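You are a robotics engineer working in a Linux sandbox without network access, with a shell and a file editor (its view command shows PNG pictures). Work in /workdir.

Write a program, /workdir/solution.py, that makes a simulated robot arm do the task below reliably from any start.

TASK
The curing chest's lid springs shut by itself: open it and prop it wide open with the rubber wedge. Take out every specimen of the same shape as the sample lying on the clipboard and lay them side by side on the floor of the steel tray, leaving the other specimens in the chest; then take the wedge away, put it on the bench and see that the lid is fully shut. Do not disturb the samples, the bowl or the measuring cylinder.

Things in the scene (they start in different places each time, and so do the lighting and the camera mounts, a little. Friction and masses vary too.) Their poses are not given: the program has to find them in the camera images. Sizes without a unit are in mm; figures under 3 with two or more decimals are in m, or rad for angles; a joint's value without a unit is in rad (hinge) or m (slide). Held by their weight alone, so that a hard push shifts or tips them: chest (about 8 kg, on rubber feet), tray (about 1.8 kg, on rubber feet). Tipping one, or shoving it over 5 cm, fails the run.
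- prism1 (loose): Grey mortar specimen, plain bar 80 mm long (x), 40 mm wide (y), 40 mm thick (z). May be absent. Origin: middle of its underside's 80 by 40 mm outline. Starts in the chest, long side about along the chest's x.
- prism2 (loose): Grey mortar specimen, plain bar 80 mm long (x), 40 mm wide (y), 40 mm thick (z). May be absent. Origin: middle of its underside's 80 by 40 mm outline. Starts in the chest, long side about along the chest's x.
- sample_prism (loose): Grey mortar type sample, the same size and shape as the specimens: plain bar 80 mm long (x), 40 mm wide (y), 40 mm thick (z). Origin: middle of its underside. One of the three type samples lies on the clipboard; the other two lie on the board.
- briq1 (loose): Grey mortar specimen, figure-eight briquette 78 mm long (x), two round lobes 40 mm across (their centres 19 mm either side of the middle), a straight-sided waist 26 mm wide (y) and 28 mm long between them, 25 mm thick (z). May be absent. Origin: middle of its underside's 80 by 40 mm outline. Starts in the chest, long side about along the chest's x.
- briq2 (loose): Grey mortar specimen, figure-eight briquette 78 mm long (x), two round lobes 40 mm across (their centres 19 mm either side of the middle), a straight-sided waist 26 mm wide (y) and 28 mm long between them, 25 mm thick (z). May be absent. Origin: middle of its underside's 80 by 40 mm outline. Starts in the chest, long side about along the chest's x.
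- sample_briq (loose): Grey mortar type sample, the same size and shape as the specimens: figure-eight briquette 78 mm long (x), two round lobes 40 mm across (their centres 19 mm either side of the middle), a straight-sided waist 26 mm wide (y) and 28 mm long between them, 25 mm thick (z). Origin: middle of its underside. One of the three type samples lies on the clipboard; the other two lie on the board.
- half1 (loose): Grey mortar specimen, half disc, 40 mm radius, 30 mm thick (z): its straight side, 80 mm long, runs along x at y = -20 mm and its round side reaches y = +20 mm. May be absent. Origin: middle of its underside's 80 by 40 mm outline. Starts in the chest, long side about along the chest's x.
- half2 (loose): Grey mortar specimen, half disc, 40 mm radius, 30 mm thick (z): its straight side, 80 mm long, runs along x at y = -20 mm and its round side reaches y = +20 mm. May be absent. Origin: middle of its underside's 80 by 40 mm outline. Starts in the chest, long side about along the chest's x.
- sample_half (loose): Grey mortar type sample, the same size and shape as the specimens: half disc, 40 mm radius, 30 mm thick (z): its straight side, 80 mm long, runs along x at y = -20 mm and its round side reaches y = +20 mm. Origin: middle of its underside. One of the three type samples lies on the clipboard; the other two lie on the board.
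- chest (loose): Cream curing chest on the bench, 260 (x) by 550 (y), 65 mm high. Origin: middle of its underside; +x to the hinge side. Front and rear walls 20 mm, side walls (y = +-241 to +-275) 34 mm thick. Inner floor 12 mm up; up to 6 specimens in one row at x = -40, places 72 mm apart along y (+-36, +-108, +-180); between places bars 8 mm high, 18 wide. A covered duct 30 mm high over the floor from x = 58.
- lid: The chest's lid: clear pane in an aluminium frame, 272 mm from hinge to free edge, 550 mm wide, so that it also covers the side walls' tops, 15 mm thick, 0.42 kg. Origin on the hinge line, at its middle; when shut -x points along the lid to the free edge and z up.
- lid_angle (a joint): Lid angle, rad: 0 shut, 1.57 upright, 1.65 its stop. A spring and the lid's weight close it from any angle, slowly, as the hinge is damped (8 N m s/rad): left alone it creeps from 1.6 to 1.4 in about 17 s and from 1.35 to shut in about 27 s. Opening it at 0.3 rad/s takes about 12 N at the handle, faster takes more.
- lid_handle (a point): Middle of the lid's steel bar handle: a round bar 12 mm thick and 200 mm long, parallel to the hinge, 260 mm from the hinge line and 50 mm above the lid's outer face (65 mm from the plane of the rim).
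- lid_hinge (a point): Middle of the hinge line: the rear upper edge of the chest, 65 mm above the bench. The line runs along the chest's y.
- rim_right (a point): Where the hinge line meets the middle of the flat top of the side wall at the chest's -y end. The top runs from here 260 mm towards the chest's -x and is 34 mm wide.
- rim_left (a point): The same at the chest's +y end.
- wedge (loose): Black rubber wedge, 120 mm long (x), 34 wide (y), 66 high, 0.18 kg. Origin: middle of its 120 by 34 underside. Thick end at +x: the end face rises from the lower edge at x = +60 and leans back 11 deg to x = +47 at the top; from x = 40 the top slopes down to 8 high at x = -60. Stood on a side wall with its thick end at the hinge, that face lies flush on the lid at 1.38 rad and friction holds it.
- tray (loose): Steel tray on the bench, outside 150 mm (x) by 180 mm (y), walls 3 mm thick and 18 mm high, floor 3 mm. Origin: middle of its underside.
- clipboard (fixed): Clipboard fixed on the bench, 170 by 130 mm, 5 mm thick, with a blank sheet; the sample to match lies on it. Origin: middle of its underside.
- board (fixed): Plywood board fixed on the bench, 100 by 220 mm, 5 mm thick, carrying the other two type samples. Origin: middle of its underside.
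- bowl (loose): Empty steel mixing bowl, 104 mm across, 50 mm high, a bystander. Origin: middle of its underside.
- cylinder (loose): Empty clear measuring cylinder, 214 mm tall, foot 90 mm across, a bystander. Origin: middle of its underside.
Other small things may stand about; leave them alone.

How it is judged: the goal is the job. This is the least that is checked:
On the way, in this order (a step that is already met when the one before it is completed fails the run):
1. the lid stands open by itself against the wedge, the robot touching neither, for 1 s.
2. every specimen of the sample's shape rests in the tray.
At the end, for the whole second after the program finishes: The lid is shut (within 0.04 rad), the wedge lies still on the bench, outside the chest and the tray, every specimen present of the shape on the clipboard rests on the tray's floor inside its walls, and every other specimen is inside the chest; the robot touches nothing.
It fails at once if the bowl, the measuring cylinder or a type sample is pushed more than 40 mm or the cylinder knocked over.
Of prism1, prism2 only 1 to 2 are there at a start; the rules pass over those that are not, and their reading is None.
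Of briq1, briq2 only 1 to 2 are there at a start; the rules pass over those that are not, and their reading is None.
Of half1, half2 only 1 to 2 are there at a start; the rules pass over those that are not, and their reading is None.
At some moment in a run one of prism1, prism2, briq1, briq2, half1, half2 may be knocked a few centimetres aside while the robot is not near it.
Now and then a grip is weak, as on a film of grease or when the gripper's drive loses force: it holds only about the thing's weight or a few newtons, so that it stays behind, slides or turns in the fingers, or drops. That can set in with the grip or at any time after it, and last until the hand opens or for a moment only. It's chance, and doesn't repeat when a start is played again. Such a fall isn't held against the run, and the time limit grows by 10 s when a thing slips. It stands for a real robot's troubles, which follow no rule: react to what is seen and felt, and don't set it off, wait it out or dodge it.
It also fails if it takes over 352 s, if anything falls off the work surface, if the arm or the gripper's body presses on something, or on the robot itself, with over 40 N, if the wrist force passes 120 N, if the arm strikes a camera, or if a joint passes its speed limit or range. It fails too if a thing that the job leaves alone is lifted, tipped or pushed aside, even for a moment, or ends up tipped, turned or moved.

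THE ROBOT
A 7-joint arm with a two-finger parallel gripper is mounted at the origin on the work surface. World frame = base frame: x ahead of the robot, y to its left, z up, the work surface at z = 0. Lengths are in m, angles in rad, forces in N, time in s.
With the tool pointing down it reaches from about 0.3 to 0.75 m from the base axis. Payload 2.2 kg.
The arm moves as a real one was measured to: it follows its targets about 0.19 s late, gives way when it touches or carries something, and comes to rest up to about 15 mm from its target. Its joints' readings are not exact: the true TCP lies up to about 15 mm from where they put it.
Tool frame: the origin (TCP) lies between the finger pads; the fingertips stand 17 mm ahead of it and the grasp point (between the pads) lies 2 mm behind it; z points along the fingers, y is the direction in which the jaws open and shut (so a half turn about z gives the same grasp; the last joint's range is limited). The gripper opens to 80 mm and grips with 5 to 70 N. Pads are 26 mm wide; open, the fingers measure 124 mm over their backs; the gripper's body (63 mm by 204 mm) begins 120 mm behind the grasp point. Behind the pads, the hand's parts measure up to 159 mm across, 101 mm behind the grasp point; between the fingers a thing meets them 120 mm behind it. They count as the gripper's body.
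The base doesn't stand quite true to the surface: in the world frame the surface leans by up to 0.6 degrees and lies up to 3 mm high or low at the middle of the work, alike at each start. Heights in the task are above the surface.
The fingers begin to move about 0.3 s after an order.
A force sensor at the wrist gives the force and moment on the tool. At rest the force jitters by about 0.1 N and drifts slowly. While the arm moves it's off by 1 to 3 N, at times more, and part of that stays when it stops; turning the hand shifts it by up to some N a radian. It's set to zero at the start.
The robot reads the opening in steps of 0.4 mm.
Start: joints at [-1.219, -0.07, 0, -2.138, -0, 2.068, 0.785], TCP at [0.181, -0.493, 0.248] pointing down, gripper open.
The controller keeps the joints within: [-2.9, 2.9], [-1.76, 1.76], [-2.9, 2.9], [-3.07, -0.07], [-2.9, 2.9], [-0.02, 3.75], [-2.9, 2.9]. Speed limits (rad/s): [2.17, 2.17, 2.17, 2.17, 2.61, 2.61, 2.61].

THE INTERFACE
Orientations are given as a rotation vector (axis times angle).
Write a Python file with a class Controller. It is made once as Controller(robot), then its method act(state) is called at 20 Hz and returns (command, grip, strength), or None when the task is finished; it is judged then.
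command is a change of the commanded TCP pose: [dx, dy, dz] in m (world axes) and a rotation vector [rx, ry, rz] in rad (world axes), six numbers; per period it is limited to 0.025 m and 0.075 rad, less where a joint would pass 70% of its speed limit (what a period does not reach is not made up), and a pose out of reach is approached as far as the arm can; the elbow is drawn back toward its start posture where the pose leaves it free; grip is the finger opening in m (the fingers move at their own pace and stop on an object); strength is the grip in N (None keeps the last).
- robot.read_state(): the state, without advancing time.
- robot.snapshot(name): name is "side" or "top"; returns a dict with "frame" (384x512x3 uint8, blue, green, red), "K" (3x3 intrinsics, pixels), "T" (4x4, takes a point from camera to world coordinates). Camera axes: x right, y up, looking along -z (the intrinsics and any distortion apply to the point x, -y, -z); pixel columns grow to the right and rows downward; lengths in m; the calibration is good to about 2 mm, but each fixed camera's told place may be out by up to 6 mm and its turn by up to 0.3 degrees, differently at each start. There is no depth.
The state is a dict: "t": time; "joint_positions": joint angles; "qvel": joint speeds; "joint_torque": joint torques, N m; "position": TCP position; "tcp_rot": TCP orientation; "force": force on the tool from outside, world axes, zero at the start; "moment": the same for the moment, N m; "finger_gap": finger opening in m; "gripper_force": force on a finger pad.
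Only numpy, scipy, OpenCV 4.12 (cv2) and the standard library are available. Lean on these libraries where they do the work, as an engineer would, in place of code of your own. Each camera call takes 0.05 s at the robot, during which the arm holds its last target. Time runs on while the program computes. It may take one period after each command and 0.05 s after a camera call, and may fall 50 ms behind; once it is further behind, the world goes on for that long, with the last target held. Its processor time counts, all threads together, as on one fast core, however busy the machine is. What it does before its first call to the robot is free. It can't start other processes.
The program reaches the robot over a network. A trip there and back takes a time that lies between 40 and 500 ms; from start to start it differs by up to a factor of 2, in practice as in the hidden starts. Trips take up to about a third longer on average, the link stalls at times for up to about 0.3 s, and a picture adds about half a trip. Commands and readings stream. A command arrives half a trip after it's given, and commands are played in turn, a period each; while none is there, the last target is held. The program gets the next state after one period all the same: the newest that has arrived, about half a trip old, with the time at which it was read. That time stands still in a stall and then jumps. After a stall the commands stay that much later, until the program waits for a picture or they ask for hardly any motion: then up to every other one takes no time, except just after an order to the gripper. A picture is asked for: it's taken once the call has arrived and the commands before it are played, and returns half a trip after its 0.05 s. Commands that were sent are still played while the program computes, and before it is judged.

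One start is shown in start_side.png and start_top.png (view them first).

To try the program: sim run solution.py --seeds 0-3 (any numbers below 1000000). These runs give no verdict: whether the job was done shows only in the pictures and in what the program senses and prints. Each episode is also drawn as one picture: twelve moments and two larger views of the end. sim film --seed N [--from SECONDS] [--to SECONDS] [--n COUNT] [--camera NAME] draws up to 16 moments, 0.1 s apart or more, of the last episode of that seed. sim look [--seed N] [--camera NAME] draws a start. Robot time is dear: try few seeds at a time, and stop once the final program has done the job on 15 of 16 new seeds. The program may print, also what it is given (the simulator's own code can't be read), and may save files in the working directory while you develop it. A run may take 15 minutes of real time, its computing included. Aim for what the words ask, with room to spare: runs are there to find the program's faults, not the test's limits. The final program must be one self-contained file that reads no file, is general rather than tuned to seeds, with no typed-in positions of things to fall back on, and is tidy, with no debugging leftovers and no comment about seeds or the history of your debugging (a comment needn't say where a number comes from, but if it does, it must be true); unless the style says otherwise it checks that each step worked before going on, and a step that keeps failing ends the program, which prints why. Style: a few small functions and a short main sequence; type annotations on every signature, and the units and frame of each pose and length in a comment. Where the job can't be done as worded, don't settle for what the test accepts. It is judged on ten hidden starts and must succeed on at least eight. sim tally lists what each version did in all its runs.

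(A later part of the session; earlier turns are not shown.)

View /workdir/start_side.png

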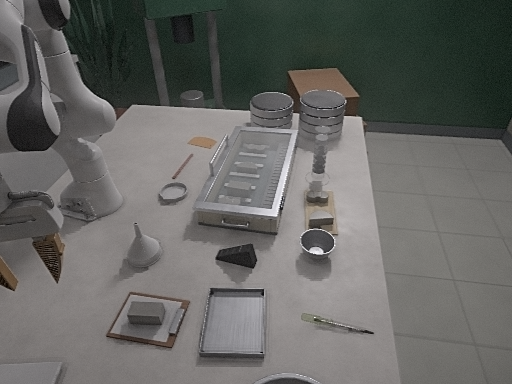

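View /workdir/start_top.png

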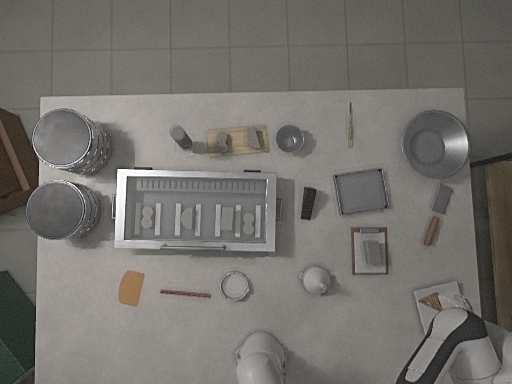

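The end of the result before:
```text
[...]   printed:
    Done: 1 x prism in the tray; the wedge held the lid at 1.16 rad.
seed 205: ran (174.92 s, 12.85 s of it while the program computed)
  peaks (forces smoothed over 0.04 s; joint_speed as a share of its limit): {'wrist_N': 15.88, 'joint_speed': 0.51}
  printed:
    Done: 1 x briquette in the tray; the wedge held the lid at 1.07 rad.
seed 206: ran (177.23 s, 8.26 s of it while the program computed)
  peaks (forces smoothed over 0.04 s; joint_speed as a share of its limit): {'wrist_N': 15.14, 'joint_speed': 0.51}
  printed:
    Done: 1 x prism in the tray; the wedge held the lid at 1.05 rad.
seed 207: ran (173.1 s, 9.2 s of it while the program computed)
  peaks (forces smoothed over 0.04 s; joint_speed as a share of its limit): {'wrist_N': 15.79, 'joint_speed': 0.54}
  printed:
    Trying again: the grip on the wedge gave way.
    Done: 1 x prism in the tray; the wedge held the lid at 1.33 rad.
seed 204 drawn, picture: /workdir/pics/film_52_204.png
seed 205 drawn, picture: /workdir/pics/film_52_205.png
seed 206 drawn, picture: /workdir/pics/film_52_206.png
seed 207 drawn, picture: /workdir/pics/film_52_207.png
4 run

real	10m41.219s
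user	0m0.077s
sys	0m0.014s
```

```bash
cd /workdir; cat > ends.py <<'E'
import cv2,numpy as np,glob,sys
T=[]
for s in range(int(sys.argv[1]),int(sys.argv[1])+8):
    im=cv2.imread(glob.glob(f'pics/film_*_{s}.png')[-1])[805:1025,110:490];im=cv2.convertScaleAbs(cv2.resize(im,None,fx=2,fy=2,interpolation=cv2.INTER_CUBIC),alpha=1.9,beta=-70)
    cv2.putText(im,str(s),(5,430),0,1,(0,0,255),2);T.append(im)
cv2.imwrite('a.png',np.vstack([np.hstack(T[i:i+2]) for i in range(0,8,2)]))
E
python3 ends.py 200
```

View /workdir/a.png

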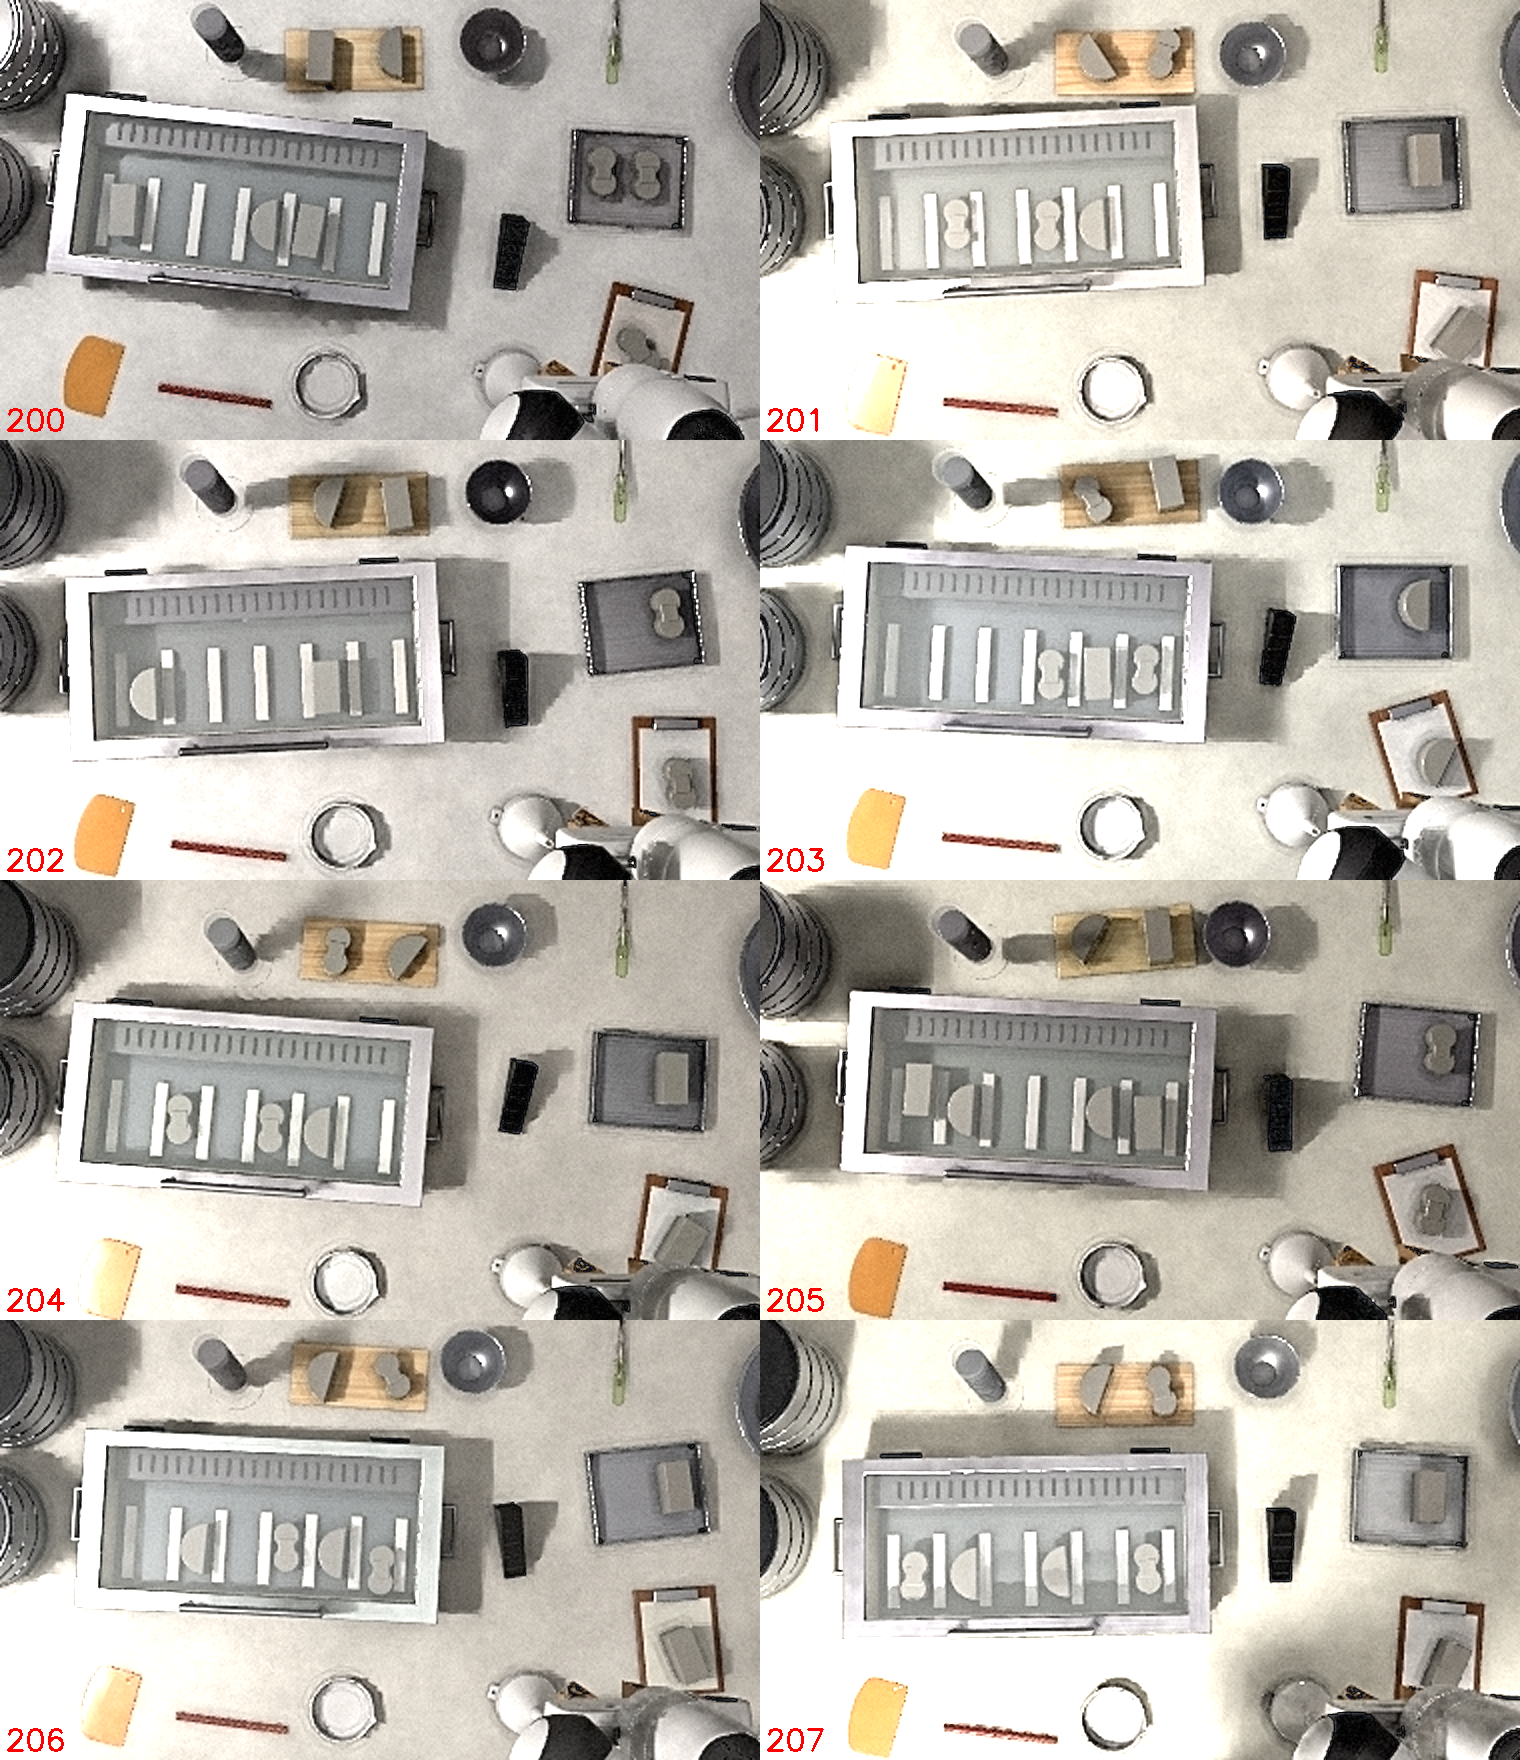

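```bash
cd /workdir; sim run solution.py --seeds 208-211;  sim run solution.py --seeds 212-215; python3 ends.py 208
```

View /workdir/a.png

```text
seed 208: ran (195.46 s, 9.66 s of it while the program computed)
  peaks (forces smoothed over 0.04 s; joint_speed as a share of its limit): {'wrist_N': 15.32, 'joint_speed': 0.54}
  printed:
    Done: 2 x half disc in the tray; the wedge held the lid at 1.12 rad.
seed 209: ran (178.84 s, 6.88 s of it while the program computed)
  peaks (forces smoothed over 0.04 s; joint_speed as a share of its limit): {'wrist_N': 17.07, 'joint_speed': 0.57}
  printed:
    Trying again: the specimen is not seen in the tray.
    Done: 2 x briquette in the tray; the wedge held the lid at 1.14 rad.
seed 210: ran (175.83 s, 6.42 s of it while the program computed)
  peaks (forces smoothed over 0.04 s; joint_speed as a share of its limit): {'wrist_N': 16.65, 'joint_speed': 0.51}
  printed:
    Done: 1 x prism in the tray; the wedge held the lid at 1.04 rad.
seed 211: ran (193.65 s, 9.62 s of it while the program computed)
  peaks (forces smoothed over 0.04 s; joint_speed as a share of its limit): {'wrist_N': 15.43, 'joint_speed': 0.51}
  printed:
    Done: 2 x prism in the tray; the wedge held the lid at 1.17 rad.
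seed 208 drawn, picture: /workdir/pics/film_56_208.png
seed 209 drawn, picture: /workdir/pics/film_56_209.png
seed 210 drawn, picture: /workdir/pics/film_56_210.png
seed 211 drawn, picture: /workdir/pics/film_56_211.png
4 run
seed 212: ran (205.45 s, 15.88 s of it while the program computed)
  peaks (forces smoothed over 0.04 s; joint_speed as a share of its limit): {'wrist_N': 15.58, 'joint_speed': 0.51}
  printed:
    Done: 2 x half disc in the tray; the wedge held the lid at 1.06 rad.
seed 213: ran (169.56 s, 9.18 s of it while the program computed)
  peaks (forces smoothed over 0.04 s; joint_speed as a share of its limit): {'wrist_N': 15.44, 'joint_speed': 0.51}
  printed:
    Done: 1 x prism in the tray; the wedge held the lid at 1.15 rad.
seed 214: ran (160.09 s, 12.92 s of it while the program computed)
  peaks (forces smoothed over 0.04 s; joint_speed as a share of its limit): {'wrist_N': 15.74, 'joint_speed': 0.53}
  printed:
    Done: 1 x half disc in the tray; the wedge held the lid at 1.26 rad.
seed 215: ran (168.2 s, 13.07 s of it while the program computed)
  peaks (forces smoothed over 0.04 s; joint_speed as a share of its limit): {'wrist_N': 15.59, 'joint_speed': 0.51}
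  printed:
    Done: 1 x half disc in the tray; the wedge held the lid at 1.06 rad.
seed 212 drawn, picture: /workdir/pics/film_60_212.png
seed 213 drawn, picture: /workdir/pics/film_60_213.png
seed 214 drawn, picture: /workdir/pics/film_60_214.png
seed 215 drawn, picture: /workdir/pics/film_60_215.png
4 run
```

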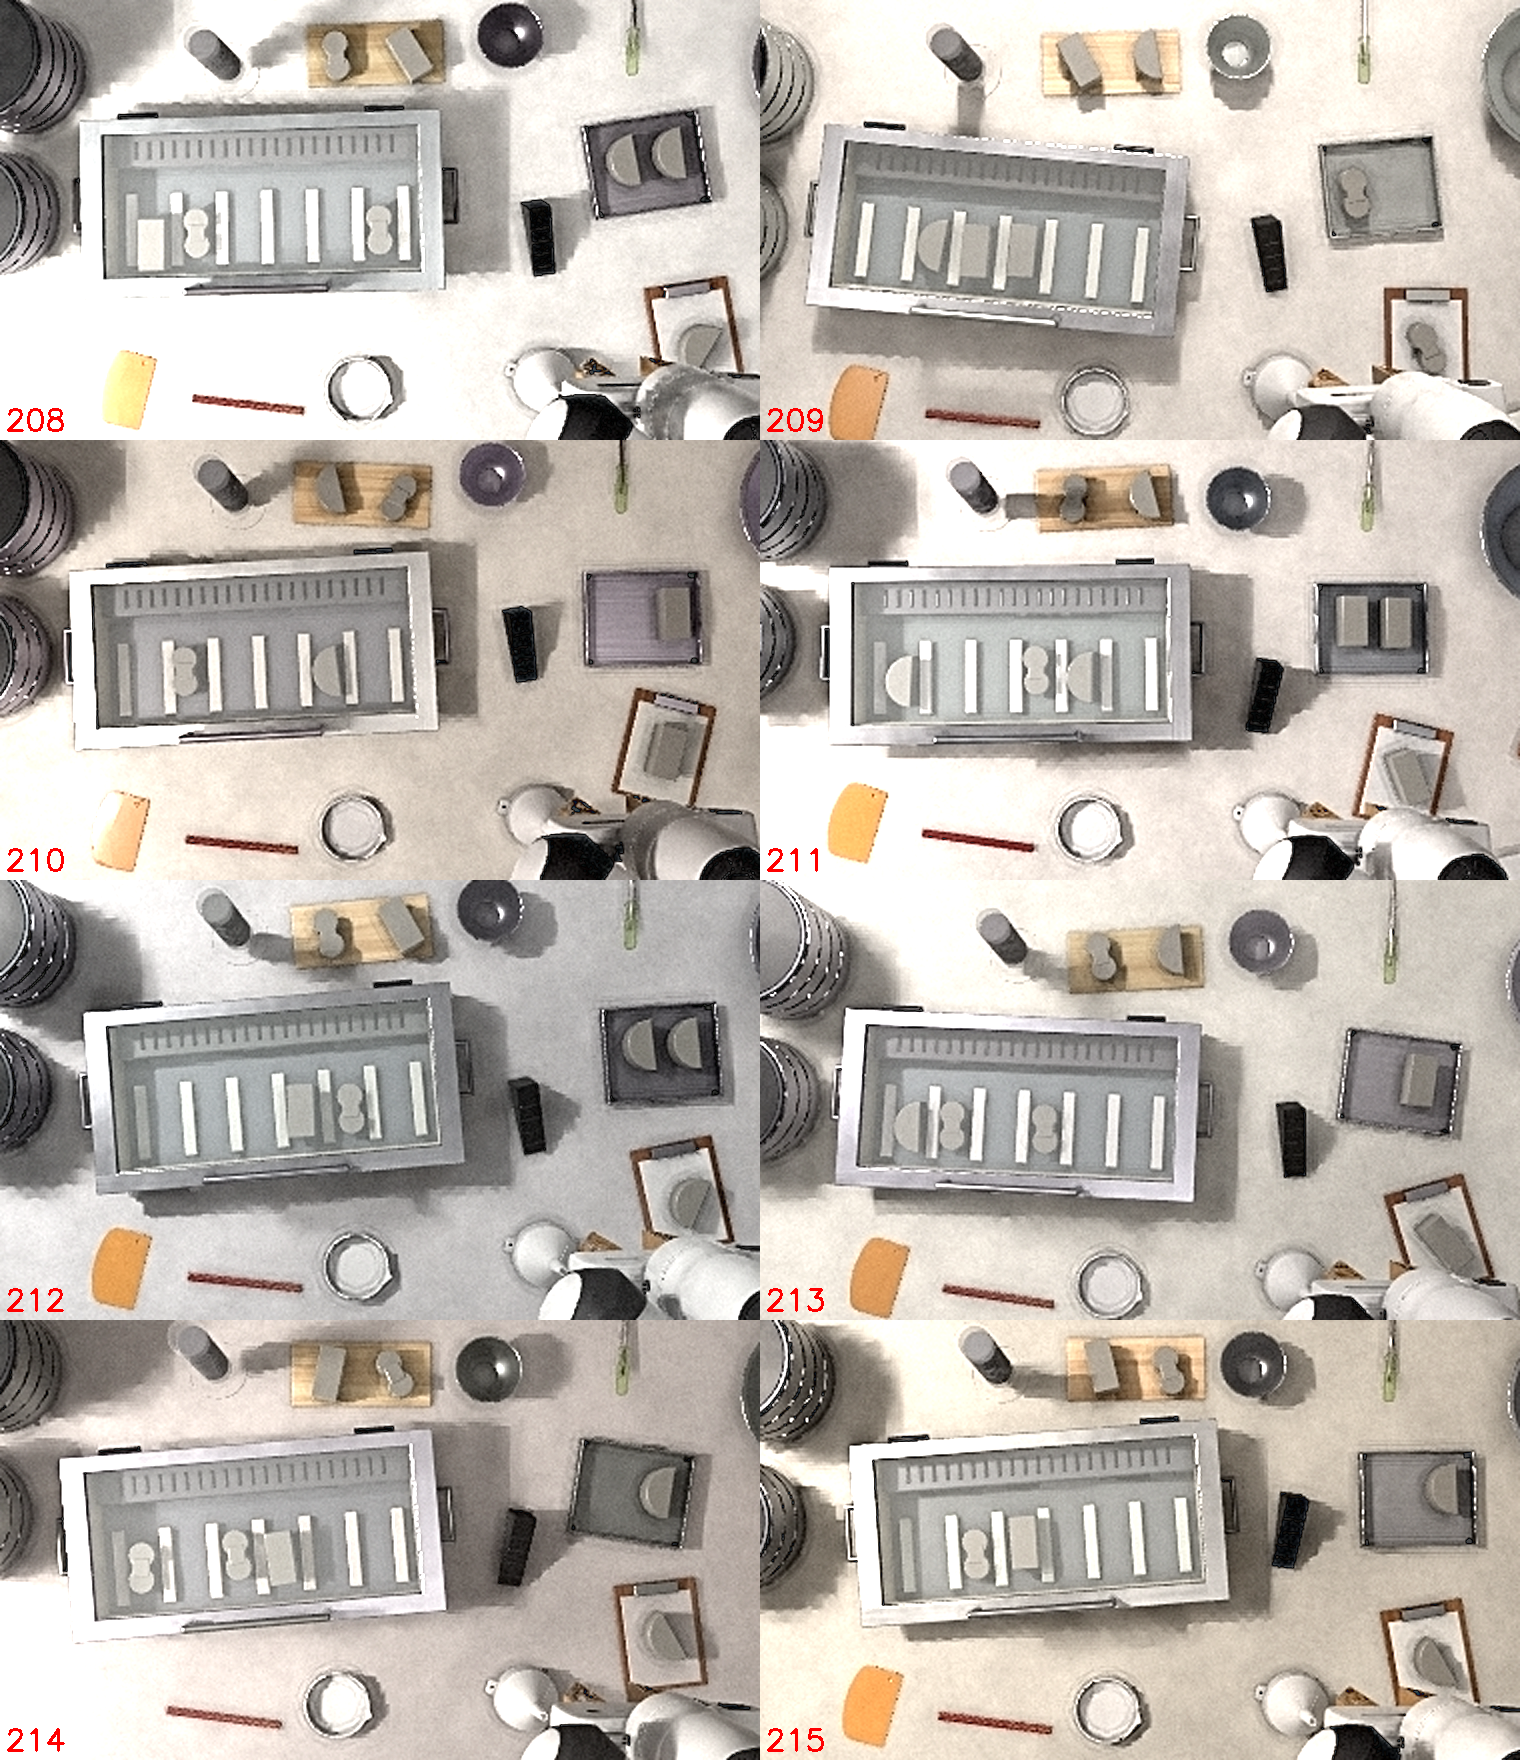

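```bash
cd /workdir; f=$(sim look --seed 209 --camera top | cut -d' ' -f2); python3 -c "
import cv2,numpy as np,glob
a=cv2.resize(cv2.imread('$f')[150:280,95:415],(1280,520),interpolation=cv2.INTER_CUBIC)
T=[cv2.resize(cv2.imread(glob.glob(f'pics/film_*_{s}.png')[-1])[995:1120,800:960],(320,250),interpolation=cv2.INTER_CUBIC) for s in range(200,216)]
cv2.imwrite('a.png',cv2.convertScaleAbs(np.vstack([a]+[np.hstack(T[i:i+4]) for i in range(0,16,4)]),alpha=1.4))"; sim tally | tail -25; wc -l solution.py; python3 - <<'E'
import ast
t=ast.parse(open('/workdir/solution.py').read())
print([f.name for f in ast.walk(t) if isinstance(f,ast.FunctionDef) and (f.returns is None or any(a.annotation is None and a.arg!='self' for a in f.args.args))])
E
grep -niE 'seed|open\(|pickle|print' solution.py
```

View /workdir/a.png

```text
version 1, grab.py: 2 runs, on seeds 0-1; peak wrist force 0 N, highest fall 0 mm, largest shift of a thing to be left alone 0 mm
version 2, grab.py: 14 runs, on seeds 2-15; peak wrist force 0 N, highest fall 0 mm, largest shift of a thing to be left alone 0 mm
version 3, e1.py: 2 runs, on seeds 0-1; peak wrist force 0 N, highest fall 0 mm, largest shift of a thing to be left alone 0 mm
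version 4, e1.py: 2 runs, on seeds 0-1; peak wrist force 16 N, highest fall 0 mm, largest shift of a thing to be left alone 0 mm
version 5, dev.py: 3 runs, on seeds 0-2; peak wrist force 40 N, highest fall 0 mm, largest shift of a thing to be left alone 0 mm
version 6, e2.py: 3 runs, on seeds 0-2; peak wrist force 16 N, highest fall 0 mm, largest shift of a thing to be left alone 0 mm
version 7, dev.py: 4 runs, on seeds 2-5; peak wrist force 17 N, highest fall 1 mm, largest shift of a thing to be left alone 0 mm
version 8, dev.py: 4 runs, on seeds 5-8; peak wrist force 19 N, highest fall 4 mm, largest shift of a thing to be left alone 0 mm
version 9, devi.py: 4 runs, on seeds 9-12; peak wrist force 34 N, highest fall 69 mm, largest shift of a thing to be left alone 0 mm
version 10, devi.py: 2 runs, on seeds 13-14; peak wrist force 44 N, highest fall 2 mm, largest shift of a thing to be left alone 0 mm
version 11, solution.py: 4 runs, on seeds 100-103; peak wrist force 27 N, highest fall 22 mm, largest shift of a thing to be left alone 0 mm
version 12, solution.py as it stands: 16 runs, on seeds 200-215; peak wrist force 17 N, highest fall 0 mm, largest shift of a thing to be left alone 0 mm
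928 solution.py
[]
587:        print(f"Done: {len(self.laid)} x {self.sample.shape} in the tray; "
600:                print(f"Trying again: {failure}.")
926:            print(f"Stopped: {failure}.")
```

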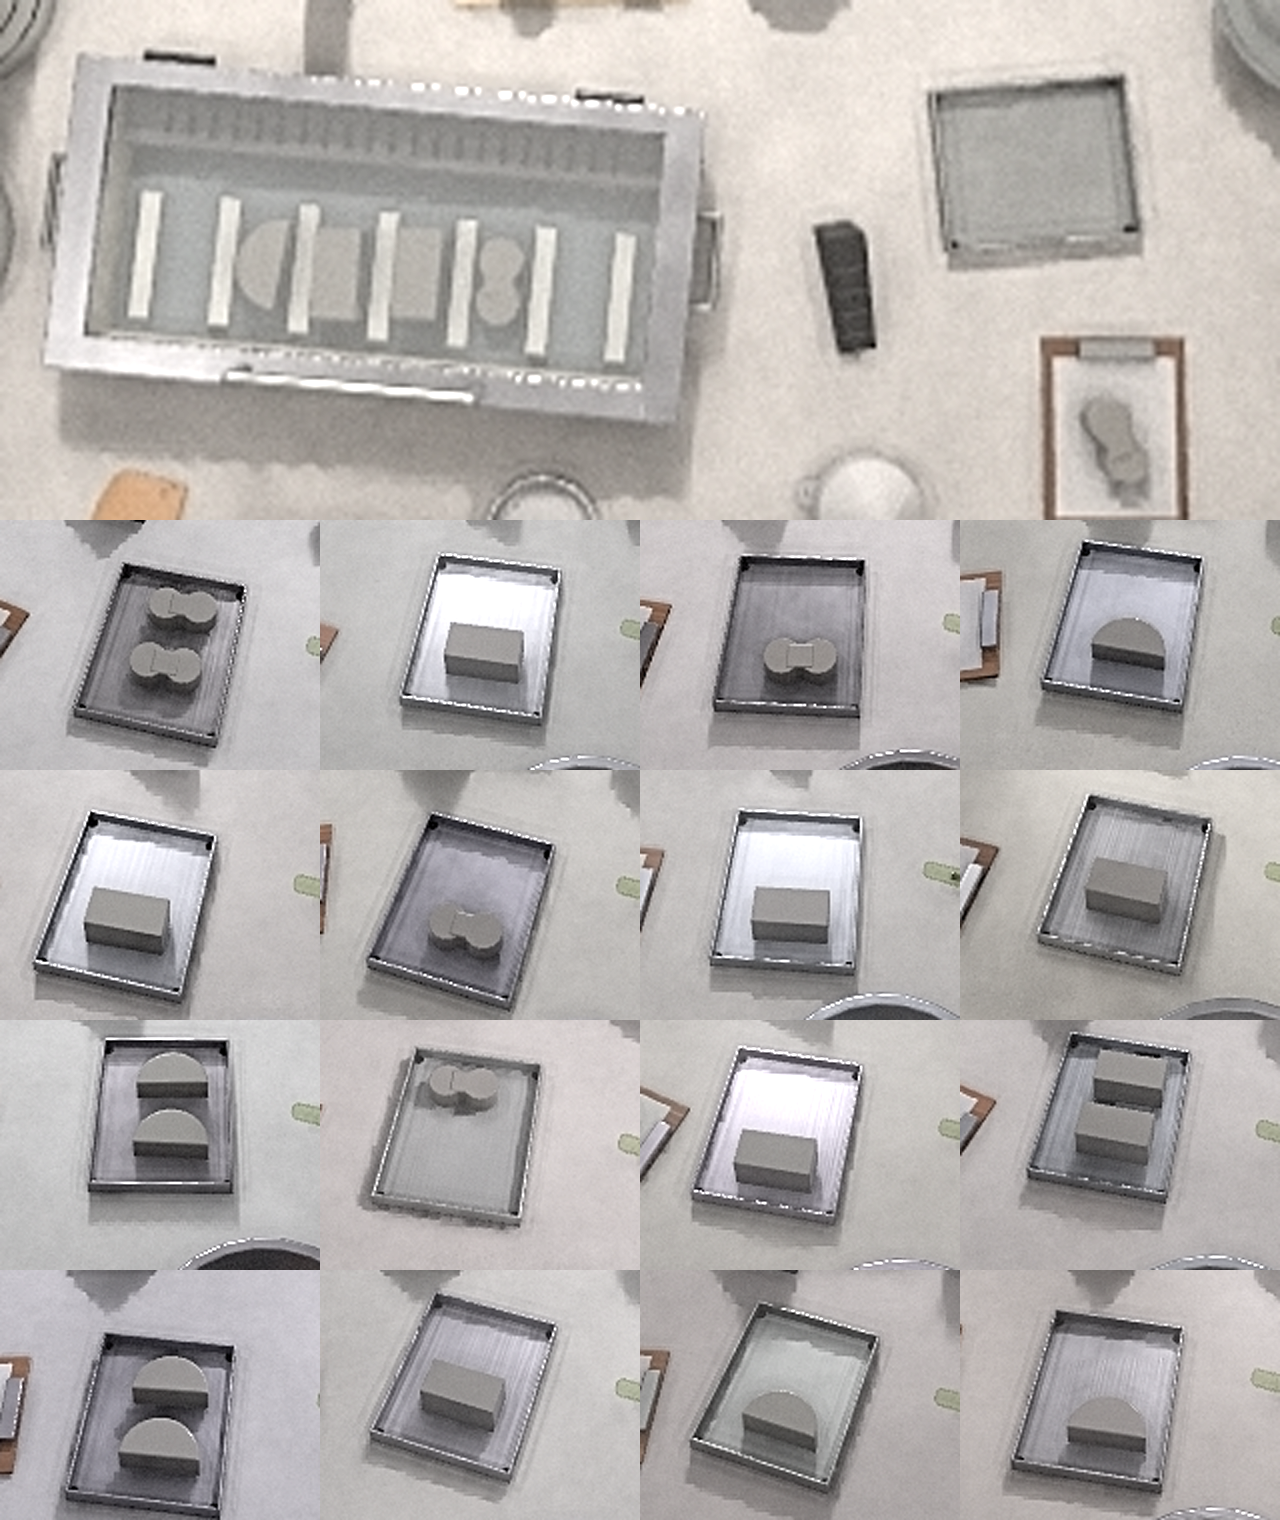

